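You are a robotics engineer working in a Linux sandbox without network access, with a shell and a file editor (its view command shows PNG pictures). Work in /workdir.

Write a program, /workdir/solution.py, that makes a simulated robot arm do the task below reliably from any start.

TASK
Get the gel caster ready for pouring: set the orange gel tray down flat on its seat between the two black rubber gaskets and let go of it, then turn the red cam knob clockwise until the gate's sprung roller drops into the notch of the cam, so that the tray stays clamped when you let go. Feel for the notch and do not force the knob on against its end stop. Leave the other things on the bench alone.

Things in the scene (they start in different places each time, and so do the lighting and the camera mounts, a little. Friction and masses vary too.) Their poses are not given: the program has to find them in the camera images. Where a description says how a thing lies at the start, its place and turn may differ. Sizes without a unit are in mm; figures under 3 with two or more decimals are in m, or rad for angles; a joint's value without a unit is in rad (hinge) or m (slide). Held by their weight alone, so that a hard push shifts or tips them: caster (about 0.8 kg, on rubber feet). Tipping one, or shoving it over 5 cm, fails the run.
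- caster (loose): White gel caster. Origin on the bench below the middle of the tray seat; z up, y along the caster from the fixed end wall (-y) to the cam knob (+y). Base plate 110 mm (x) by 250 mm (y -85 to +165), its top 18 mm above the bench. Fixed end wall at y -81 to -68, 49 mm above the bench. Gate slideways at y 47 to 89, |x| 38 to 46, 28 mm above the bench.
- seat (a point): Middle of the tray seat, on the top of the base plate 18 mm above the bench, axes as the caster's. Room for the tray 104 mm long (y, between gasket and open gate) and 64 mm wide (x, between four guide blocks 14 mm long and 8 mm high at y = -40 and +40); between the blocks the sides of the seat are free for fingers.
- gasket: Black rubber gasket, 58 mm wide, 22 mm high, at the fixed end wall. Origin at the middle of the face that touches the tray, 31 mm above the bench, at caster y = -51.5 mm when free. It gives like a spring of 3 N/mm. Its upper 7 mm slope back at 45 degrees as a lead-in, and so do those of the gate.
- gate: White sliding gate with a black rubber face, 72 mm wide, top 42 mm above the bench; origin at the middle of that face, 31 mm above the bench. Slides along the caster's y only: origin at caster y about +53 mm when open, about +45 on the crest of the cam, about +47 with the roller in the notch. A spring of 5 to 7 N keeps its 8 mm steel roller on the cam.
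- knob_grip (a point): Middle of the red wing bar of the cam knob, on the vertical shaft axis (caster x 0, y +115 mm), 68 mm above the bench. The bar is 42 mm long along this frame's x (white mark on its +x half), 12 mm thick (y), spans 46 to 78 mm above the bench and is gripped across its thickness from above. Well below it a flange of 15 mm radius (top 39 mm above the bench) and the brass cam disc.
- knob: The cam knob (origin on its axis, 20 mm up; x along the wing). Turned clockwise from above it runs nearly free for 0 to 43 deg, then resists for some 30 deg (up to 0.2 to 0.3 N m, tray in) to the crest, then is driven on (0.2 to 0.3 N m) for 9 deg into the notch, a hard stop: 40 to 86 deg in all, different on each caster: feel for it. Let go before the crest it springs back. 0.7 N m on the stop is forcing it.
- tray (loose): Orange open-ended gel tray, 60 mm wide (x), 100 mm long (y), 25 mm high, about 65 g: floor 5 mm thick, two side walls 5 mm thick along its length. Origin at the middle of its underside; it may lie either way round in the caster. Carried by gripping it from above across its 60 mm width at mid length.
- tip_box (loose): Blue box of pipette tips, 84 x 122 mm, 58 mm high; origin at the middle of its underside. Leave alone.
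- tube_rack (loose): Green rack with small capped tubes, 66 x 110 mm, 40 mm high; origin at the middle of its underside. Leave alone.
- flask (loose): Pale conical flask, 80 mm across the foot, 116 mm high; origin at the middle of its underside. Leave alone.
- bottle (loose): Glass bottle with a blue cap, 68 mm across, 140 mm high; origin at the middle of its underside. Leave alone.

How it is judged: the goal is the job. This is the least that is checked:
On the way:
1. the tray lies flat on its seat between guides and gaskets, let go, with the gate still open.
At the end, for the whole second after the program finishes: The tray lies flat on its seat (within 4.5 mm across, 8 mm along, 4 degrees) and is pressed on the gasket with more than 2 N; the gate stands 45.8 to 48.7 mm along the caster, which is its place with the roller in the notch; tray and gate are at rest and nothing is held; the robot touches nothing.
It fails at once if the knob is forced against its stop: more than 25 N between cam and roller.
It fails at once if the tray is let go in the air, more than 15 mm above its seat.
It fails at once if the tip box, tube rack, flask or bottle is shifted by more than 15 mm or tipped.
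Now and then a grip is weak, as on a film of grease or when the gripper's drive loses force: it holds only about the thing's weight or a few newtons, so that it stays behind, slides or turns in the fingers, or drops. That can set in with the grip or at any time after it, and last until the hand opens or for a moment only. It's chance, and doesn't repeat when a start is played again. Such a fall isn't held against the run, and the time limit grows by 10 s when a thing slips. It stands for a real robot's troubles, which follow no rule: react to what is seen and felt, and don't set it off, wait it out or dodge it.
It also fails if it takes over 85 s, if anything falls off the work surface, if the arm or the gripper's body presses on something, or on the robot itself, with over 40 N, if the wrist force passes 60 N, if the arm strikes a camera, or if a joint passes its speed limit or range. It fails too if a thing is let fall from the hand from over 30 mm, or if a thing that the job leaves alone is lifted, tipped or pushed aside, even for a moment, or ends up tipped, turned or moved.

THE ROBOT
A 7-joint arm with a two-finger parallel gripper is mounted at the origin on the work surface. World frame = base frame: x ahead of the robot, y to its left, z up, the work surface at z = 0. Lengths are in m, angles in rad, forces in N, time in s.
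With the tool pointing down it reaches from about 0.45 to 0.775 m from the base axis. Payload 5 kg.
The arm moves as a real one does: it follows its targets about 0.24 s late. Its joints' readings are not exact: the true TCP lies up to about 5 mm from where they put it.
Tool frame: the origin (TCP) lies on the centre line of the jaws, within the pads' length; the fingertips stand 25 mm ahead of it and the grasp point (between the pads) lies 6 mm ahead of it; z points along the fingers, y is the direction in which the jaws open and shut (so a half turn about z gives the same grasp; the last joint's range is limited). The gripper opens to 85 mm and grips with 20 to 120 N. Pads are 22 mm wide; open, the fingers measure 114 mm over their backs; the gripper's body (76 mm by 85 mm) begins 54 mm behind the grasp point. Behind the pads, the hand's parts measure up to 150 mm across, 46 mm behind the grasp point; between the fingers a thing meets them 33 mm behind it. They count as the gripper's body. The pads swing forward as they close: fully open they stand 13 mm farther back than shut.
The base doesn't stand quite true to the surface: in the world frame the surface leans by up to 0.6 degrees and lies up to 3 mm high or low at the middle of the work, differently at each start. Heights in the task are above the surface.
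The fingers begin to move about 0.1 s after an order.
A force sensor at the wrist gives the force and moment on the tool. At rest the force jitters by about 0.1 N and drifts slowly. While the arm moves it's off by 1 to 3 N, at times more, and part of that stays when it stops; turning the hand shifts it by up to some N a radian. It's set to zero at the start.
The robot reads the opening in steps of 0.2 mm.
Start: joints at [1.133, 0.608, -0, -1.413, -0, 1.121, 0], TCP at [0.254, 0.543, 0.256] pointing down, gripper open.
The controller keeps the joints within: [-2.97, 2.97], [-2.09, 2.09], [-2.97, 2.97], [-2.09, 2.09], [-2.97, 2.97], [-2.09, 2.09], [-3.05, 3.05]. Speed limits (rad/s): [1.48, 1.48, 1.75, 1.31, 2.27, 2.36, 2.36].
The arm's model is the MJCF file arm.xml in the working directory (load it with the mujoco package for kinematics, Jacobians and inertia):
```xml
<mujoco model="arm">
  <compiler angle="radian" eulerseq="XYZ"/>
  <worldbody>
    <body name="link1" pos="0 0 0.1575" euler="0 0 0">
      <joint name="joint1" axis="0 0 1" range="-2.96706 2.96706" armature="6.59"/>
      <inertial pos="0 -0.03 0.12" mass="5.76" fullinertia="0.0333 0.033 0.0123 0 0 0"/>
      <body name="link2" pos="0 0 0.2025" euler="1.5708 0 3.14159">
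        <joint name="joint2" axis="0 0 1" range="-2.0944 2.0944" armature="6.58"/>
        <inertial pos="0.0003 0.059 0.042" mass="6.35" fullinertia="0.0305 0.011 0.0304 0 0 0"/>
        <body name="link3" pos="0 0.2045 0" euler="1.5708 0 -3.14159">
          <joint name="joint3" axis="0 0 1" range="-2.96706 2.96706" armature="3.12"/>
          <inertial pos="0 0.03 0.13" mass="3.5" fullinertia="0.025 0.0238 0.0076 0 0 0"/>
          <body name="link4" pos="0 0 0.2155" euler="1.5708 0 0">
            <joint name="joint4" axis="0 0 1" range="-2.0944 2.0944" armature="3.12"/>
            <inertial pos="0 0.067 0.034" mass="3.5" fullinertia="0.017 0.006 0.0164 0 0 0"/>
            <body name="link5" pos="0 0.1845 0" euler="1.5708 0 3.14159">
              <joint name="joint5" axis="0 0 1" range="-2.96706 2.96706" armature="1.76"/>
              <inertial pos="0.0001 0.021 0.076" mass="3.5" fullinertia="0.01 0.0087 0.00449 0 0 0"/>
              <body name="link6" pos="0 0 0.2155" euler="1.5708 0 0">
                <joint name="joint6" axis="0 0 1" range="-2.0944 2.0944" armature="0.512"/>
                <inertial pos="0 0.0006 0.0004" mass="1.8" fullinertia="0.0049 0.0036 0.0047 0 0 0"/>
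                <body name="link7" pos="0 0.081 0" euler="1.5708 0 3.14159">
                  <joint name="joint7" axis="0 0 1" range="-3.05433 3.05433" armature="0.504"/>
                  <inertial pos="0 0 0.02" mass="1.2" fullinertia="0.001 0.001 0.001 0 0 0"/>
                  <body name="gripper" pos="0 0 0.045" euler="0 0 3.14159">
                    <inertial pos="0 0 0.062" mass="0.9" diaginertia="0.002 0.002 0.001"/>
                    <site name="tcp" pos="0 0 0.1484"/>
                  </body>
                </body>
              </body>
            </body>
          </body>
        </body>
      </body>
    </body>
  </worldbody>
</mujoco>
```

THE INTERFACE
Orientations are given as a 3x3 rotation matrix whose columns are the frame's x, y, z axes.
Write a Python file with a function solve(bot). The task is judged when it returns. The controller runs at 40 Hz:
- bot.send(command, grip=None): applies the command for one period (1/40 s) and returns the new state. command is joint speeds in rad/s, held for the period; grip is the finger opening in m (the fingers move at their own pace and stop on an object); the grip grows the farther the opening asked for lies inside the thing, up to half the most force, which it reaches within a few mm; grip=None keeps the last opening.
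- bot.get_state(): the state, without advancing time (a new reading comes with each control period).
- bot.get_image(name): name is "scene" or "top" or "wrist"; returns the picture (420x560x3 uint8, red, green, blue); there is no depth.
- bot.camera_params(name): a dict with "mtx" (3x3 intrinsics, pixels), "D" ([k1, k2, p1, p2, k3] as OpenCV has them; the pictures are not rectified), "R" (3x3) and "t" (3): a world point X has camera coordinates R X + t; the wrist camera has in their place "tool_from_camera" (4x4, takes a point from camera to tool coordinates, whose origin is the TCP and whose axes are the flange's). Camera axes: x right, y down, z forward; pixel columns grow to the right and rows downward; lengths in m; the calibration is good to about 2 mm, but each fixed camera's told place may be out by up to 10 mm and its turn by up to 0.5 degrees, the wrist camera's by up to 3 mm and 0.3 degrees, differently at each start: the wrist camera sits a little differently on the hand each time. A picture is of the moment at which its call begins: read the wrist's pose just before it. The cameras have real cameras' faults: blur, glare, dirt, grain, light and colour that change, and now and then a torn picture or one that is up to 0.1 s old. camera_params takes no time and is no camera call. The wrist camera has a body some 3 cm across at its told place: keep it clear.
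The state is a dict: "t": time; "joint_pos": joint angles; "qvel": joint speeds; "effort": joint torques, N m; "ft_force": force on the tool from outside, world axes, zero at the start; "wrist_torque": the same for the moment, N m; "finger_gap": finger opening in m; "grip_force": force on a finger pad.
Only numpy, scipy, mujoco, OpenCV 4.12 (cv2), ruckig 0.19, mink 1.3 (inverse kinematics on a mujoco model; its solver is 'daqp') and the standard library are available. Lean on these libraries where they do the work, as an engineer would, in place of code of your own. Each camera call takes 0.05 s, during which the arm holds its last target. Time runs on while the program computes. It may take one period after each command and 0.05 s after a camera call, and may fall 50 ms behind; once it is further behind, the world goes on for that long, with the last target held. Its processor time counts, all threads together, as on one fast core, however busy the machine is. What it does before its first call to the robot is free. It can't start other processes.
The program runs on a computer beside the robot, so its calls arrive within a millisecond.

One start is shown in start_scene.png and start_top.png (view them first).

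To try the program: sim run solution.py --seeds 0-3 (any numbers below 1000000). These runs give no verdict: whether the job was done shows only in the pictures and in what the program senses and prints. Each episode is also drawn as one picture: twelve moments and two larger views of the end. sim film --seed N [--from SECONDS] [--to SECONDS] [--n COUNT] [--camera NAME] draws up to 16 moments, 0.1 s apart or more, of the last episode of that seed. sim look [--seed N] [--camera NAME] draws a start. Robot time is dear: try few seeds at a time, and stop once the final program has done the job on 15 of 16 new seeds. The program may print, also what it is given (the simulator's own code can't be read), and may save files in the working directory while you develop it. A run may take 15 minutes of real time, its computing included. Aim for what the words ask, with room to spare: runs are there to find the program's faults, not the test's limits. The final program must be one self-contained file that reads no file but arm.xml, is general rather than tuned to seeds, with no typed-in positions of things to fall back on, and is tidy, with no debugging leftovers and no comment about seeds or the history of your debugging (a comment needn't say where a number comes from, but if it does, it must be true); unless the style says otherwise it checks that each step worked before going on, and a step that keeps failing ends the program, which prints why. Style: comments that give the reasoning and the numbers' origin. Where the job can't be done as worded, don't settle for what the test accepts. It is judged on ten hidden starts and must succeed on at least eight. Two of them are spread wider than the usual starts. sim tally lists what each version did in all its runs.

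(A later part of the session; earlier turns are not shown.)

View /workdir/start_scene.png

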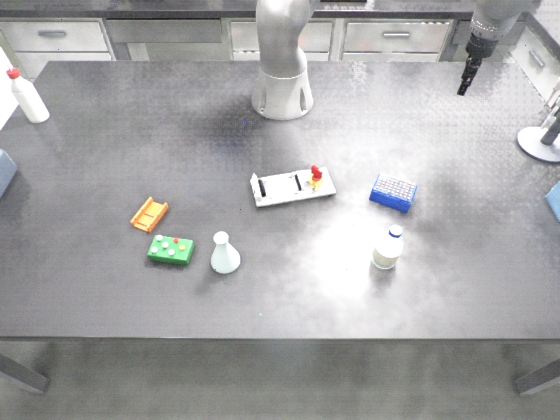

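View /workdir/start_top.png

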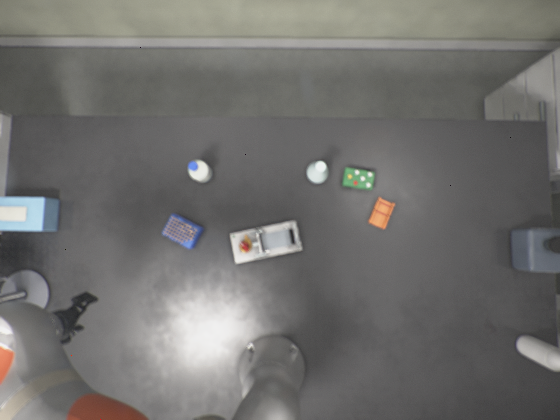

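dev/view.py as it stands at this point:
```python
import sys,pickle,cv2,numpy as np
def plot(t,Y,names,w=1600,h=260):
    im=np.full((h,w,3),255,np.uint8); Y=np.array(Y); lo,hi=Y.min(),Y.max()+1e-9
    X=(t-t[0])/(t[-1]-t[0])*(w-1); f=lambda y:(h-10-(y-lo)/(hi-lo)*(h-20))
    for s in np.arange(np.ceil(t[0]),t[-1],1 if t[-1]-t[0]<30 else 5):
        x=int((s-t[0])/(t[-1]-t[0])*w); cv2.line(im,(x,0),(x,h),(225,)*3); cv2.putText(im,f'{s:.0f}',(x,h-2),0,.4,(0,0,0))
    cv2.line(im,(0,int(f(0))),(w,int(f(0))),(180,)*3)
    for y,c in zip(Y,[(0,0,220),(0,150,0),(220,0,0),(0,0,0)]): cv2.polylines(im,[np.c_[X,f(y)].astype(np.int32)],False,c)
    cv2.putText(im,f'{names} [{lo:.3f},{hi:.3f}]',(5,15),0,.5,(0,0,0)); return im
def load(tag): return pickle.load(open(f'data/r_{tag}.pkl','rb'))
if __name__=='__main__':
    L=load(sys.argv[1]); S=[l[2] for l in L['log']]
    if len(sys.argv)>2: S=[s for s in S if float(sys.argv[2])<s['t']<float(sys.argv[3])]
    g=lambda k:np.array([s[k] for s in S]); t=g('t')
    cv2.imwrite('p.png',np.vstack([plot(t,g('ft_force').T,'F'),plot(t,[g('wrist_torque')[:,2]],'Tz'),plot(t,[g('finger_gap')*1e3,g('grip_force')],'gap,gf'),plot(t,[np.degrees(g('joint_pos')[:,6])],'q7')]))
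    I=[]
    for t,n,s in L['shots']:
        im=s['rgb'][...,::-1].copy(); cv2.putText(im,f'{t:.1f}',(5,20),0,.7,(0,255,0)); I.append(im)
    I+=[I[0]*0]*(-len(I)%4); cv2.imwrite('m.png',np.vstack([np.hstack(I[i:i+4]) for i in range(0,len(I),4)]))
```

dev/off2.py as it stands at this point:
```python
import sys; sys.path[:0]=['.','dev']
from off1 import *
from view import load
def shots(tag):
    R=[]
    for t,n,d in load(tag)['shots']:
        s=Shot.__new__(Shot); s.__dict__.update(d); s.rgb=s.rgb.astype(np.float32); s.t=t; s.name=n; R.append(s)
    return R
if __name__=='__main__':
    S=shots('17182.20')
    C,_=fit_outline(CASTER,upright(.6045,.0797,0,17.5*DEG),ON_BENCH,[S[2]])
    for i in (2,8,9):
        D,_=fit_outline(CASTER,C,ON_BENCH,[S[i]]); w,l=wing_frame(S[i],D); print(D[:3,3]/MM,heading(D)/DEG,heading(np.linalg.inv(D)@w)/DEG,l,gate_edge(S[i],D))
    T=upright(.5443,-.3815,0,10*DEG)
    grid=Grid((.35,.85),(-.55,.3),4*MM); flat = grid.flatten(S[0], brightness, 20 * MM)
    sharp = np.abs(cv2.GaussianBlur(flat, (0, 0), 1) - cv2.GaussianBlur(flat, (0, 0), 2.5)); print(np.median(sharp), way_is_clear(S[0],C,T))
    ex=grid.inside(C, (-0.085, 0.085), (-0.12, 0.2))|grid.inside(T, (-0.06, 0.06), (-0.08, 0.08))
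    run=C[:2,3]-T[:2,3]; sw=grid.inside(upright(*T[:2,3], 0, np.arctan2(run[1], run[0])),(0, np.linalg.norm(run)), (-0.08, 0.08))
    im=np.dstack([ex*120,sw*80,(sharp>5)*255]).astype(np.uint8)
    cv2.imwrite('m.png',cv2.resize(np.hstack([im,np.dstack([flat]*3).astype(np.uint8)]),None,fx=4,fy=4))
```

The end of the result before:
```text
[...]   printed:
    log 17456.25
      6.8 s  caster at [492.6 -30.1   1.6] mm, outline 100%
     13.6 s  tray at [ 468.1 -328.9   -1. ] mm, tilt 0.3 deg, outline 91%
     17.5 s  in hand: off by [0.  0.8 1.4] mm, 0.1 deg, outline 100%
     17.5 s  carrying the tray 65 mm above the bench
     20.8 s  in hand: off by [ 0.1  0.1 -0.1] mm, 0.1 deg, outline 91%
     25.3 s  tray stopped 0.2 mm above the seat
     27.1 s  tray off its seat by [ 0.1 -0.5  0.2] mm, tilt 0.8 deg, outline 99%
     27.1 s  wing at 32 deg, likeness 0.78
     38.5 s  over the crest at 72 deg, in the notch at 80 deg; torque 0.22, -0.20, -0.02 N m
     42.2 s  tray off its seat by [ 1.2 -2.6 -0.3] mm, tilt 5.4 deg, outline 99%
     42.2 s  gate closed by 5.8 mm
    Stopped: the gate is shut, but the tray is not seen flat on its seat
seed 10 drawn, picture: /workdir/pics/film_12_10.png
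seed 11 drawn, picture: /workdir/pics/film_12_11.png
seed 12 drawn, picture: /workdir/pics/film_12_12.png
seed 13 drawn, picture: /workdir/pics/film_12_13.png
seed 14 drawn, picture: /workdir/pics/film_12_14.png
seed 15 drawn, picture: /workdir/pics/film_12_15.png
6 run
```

```bash
cd /workdir; ls data; python3 dev/view.py 17456.25 12 43
```

View /workdir/p.png

View /workdir/m.png

View /workdir/pics/film_12_15.png

```text
p0_1799216696.pkl
p1_1799216754.pkl
p1_1799216756.pkl
p1_1799216778.pkl
p1_1799216779.pkl
r_17182.20.pkl
r_17393.80.pkl
r_17393.81.pkl
r_17455.68.pkl
r_17456.25.pkl
```

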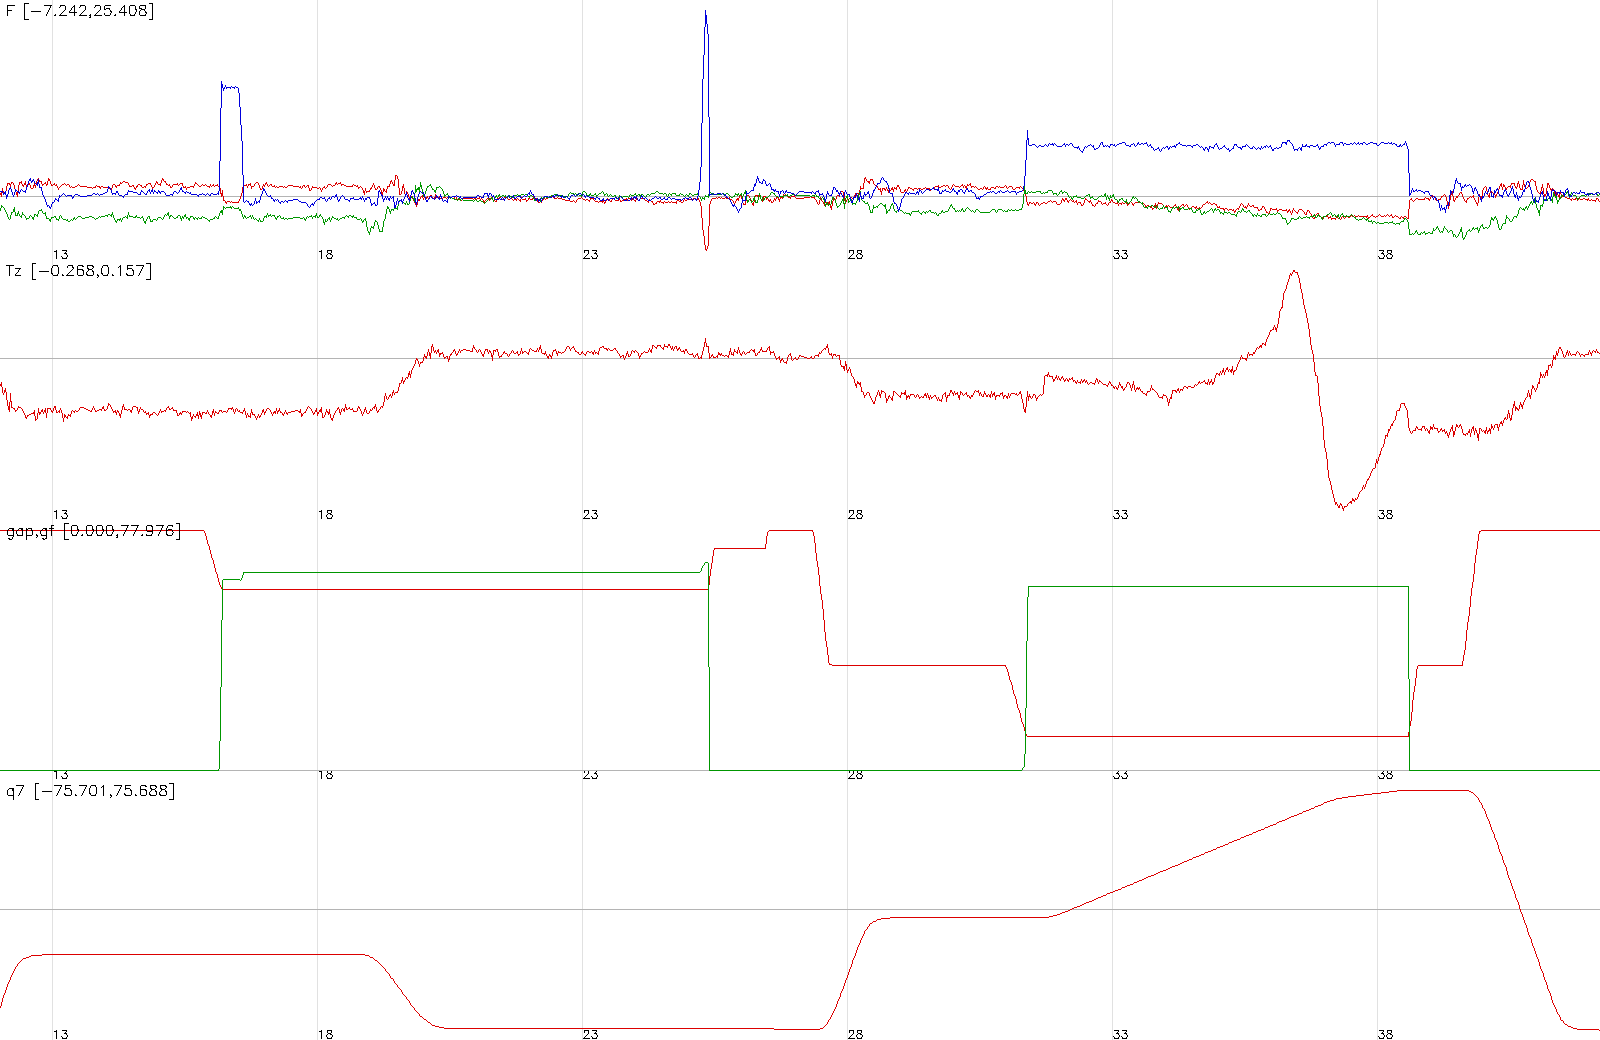

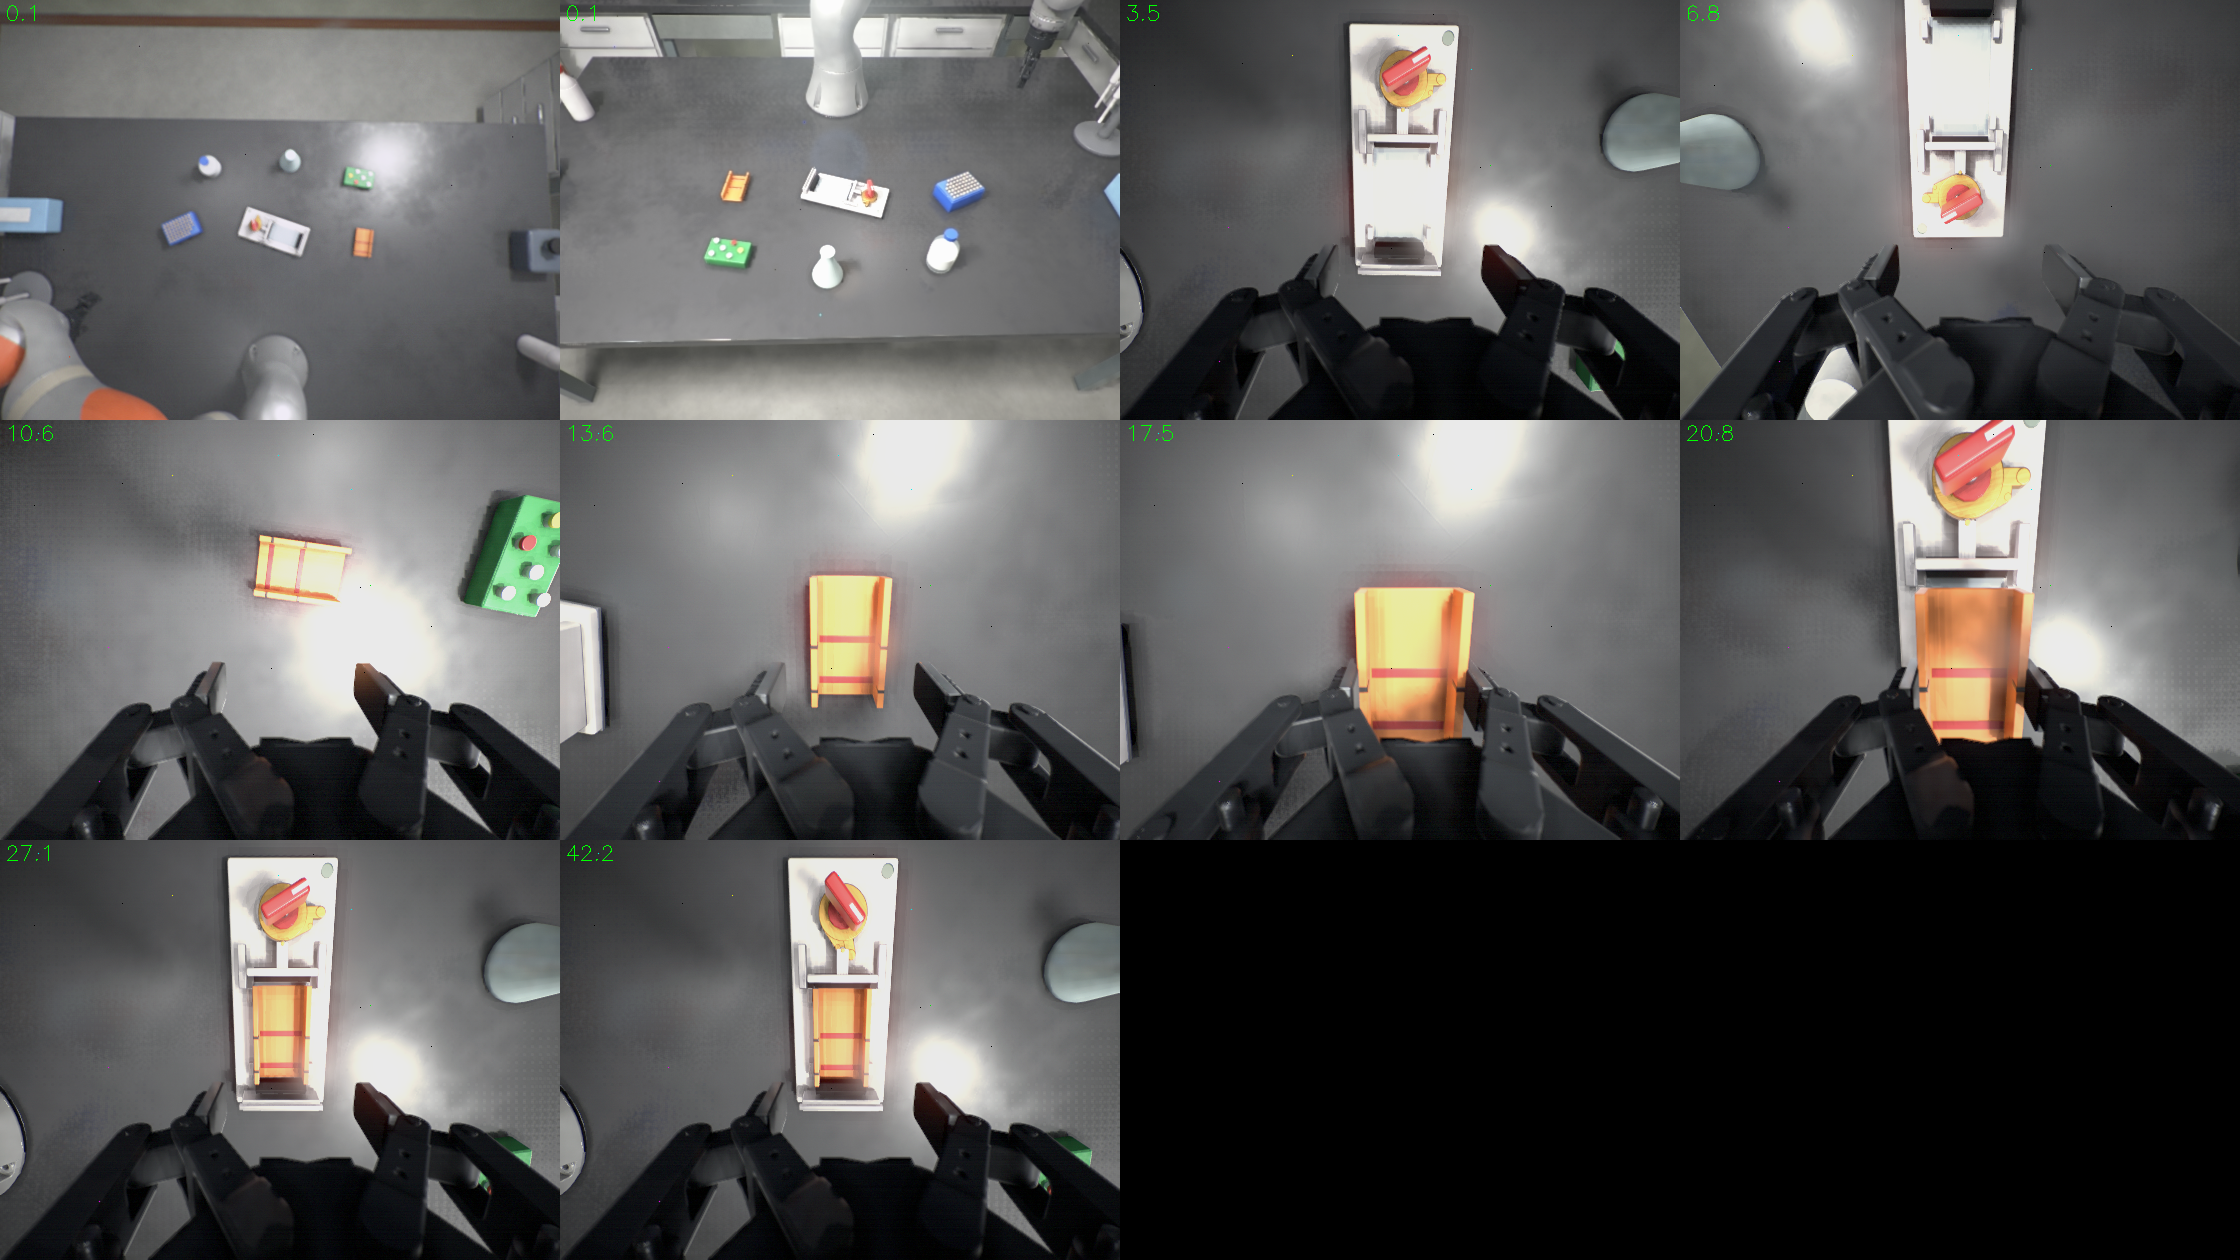

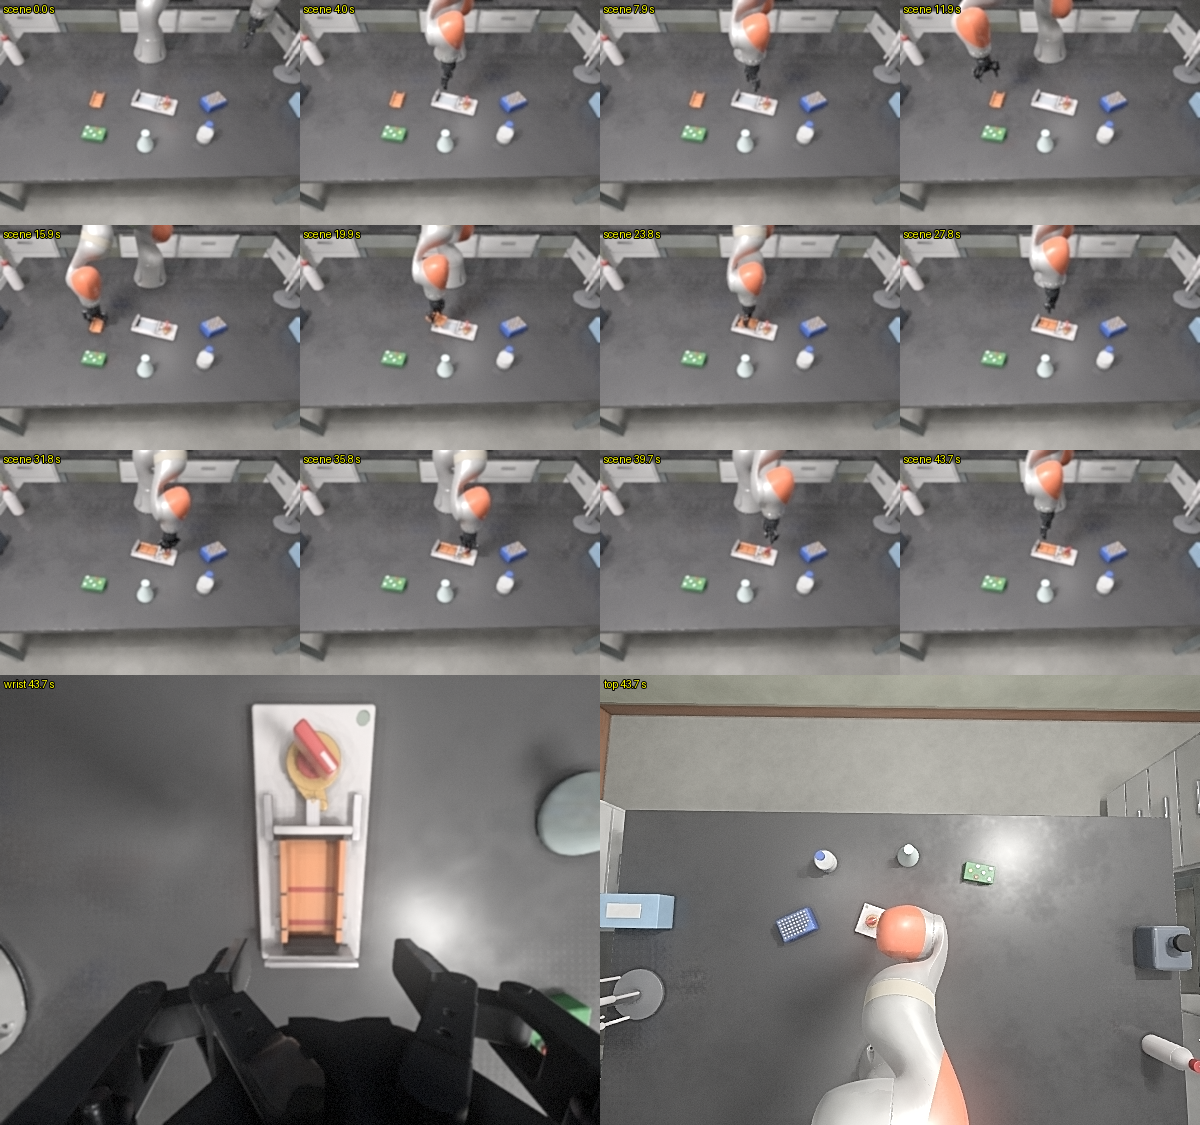

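```bash
cd /workdir; python3 - <<'E'
import sys; sys.path[:0]=['.','dev']
from off2 import *
class Bt:
    def get_state(s): return {'joint_pos':np.zeros(7)}
A=Arm(Bt())
for tag in ['17456.25','17455.68']:
  L=load(tag)['log']; q=np.array(L[0][2]['joint_pos']); R=[]
  for c,g,s in L:
    q=q+c*DT; R.append((s['t'],A.forward(q)[2,3]/MM,A.forward(s['joint_pos'])[2,3]/MM,s['ft_force'][2],s['grip_force']))
  R=np.array(R); i=np.argmax(R[:,3]*(R[:,0]>21)*(R[:,0]<27)); print(R[i-8:i+5])
  for x in shots(tag)[-2:]:
    pass
E
```

```text
[[25.13 43.75 45.12 -0.27 64.24]
 [25.16 43.6  44.97 -0.57 64.25]
 [25.18 43.45 44.82 -0.23 64.25]
 [25.21 43.3  44.68  0.44 64.24]
 [25.23 43.15 44.54  2.49 64.56]
 [25.26 43.   44.41  5.63 64.98]
 [25.28 44.41 44.31 14.28 66.03]
 [25.31 44.41 44.24 20.83 66.84]
 [25.33 44.41 44.2  25.41 67.4 ]
 [25.36 44.41 44.21 24.17 67.38]
 [25.38 44.41 44.23 21.57 66.97]
 [25.41 44.41 44.19  0.14  0.  ]
 [25.43 44.41 44.13  0.36  0.  ]]
[[23.62 47.42 48.77 -0.63 64.22]
 [23.64 47.27 48.62 -0.65 64.22]
 [23.67 47.12 48.48 -0.55 64.22]
 [23.69 46.97 48.33  0.28 64.25]
 [23.72 46.82 48.2   1.85 64.55]
 [23.74 46.67 48.09  4.5  64.85]
 [23.77 48.09 48.    9.33 65.46]
 [23.79 48.09 47.95 13.49 65.95]
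 [23.82 48.09 47.91 16.03 66.29]
 [23.84 48.09 47.92 15.44 66.28]
 [23.87 48.09 47.95 13.06 65.84]
 [23.89 48.09 47.9   0.16  0.  ]
 [23.92 48.09 47.82 -0.17  0.  ]]
```

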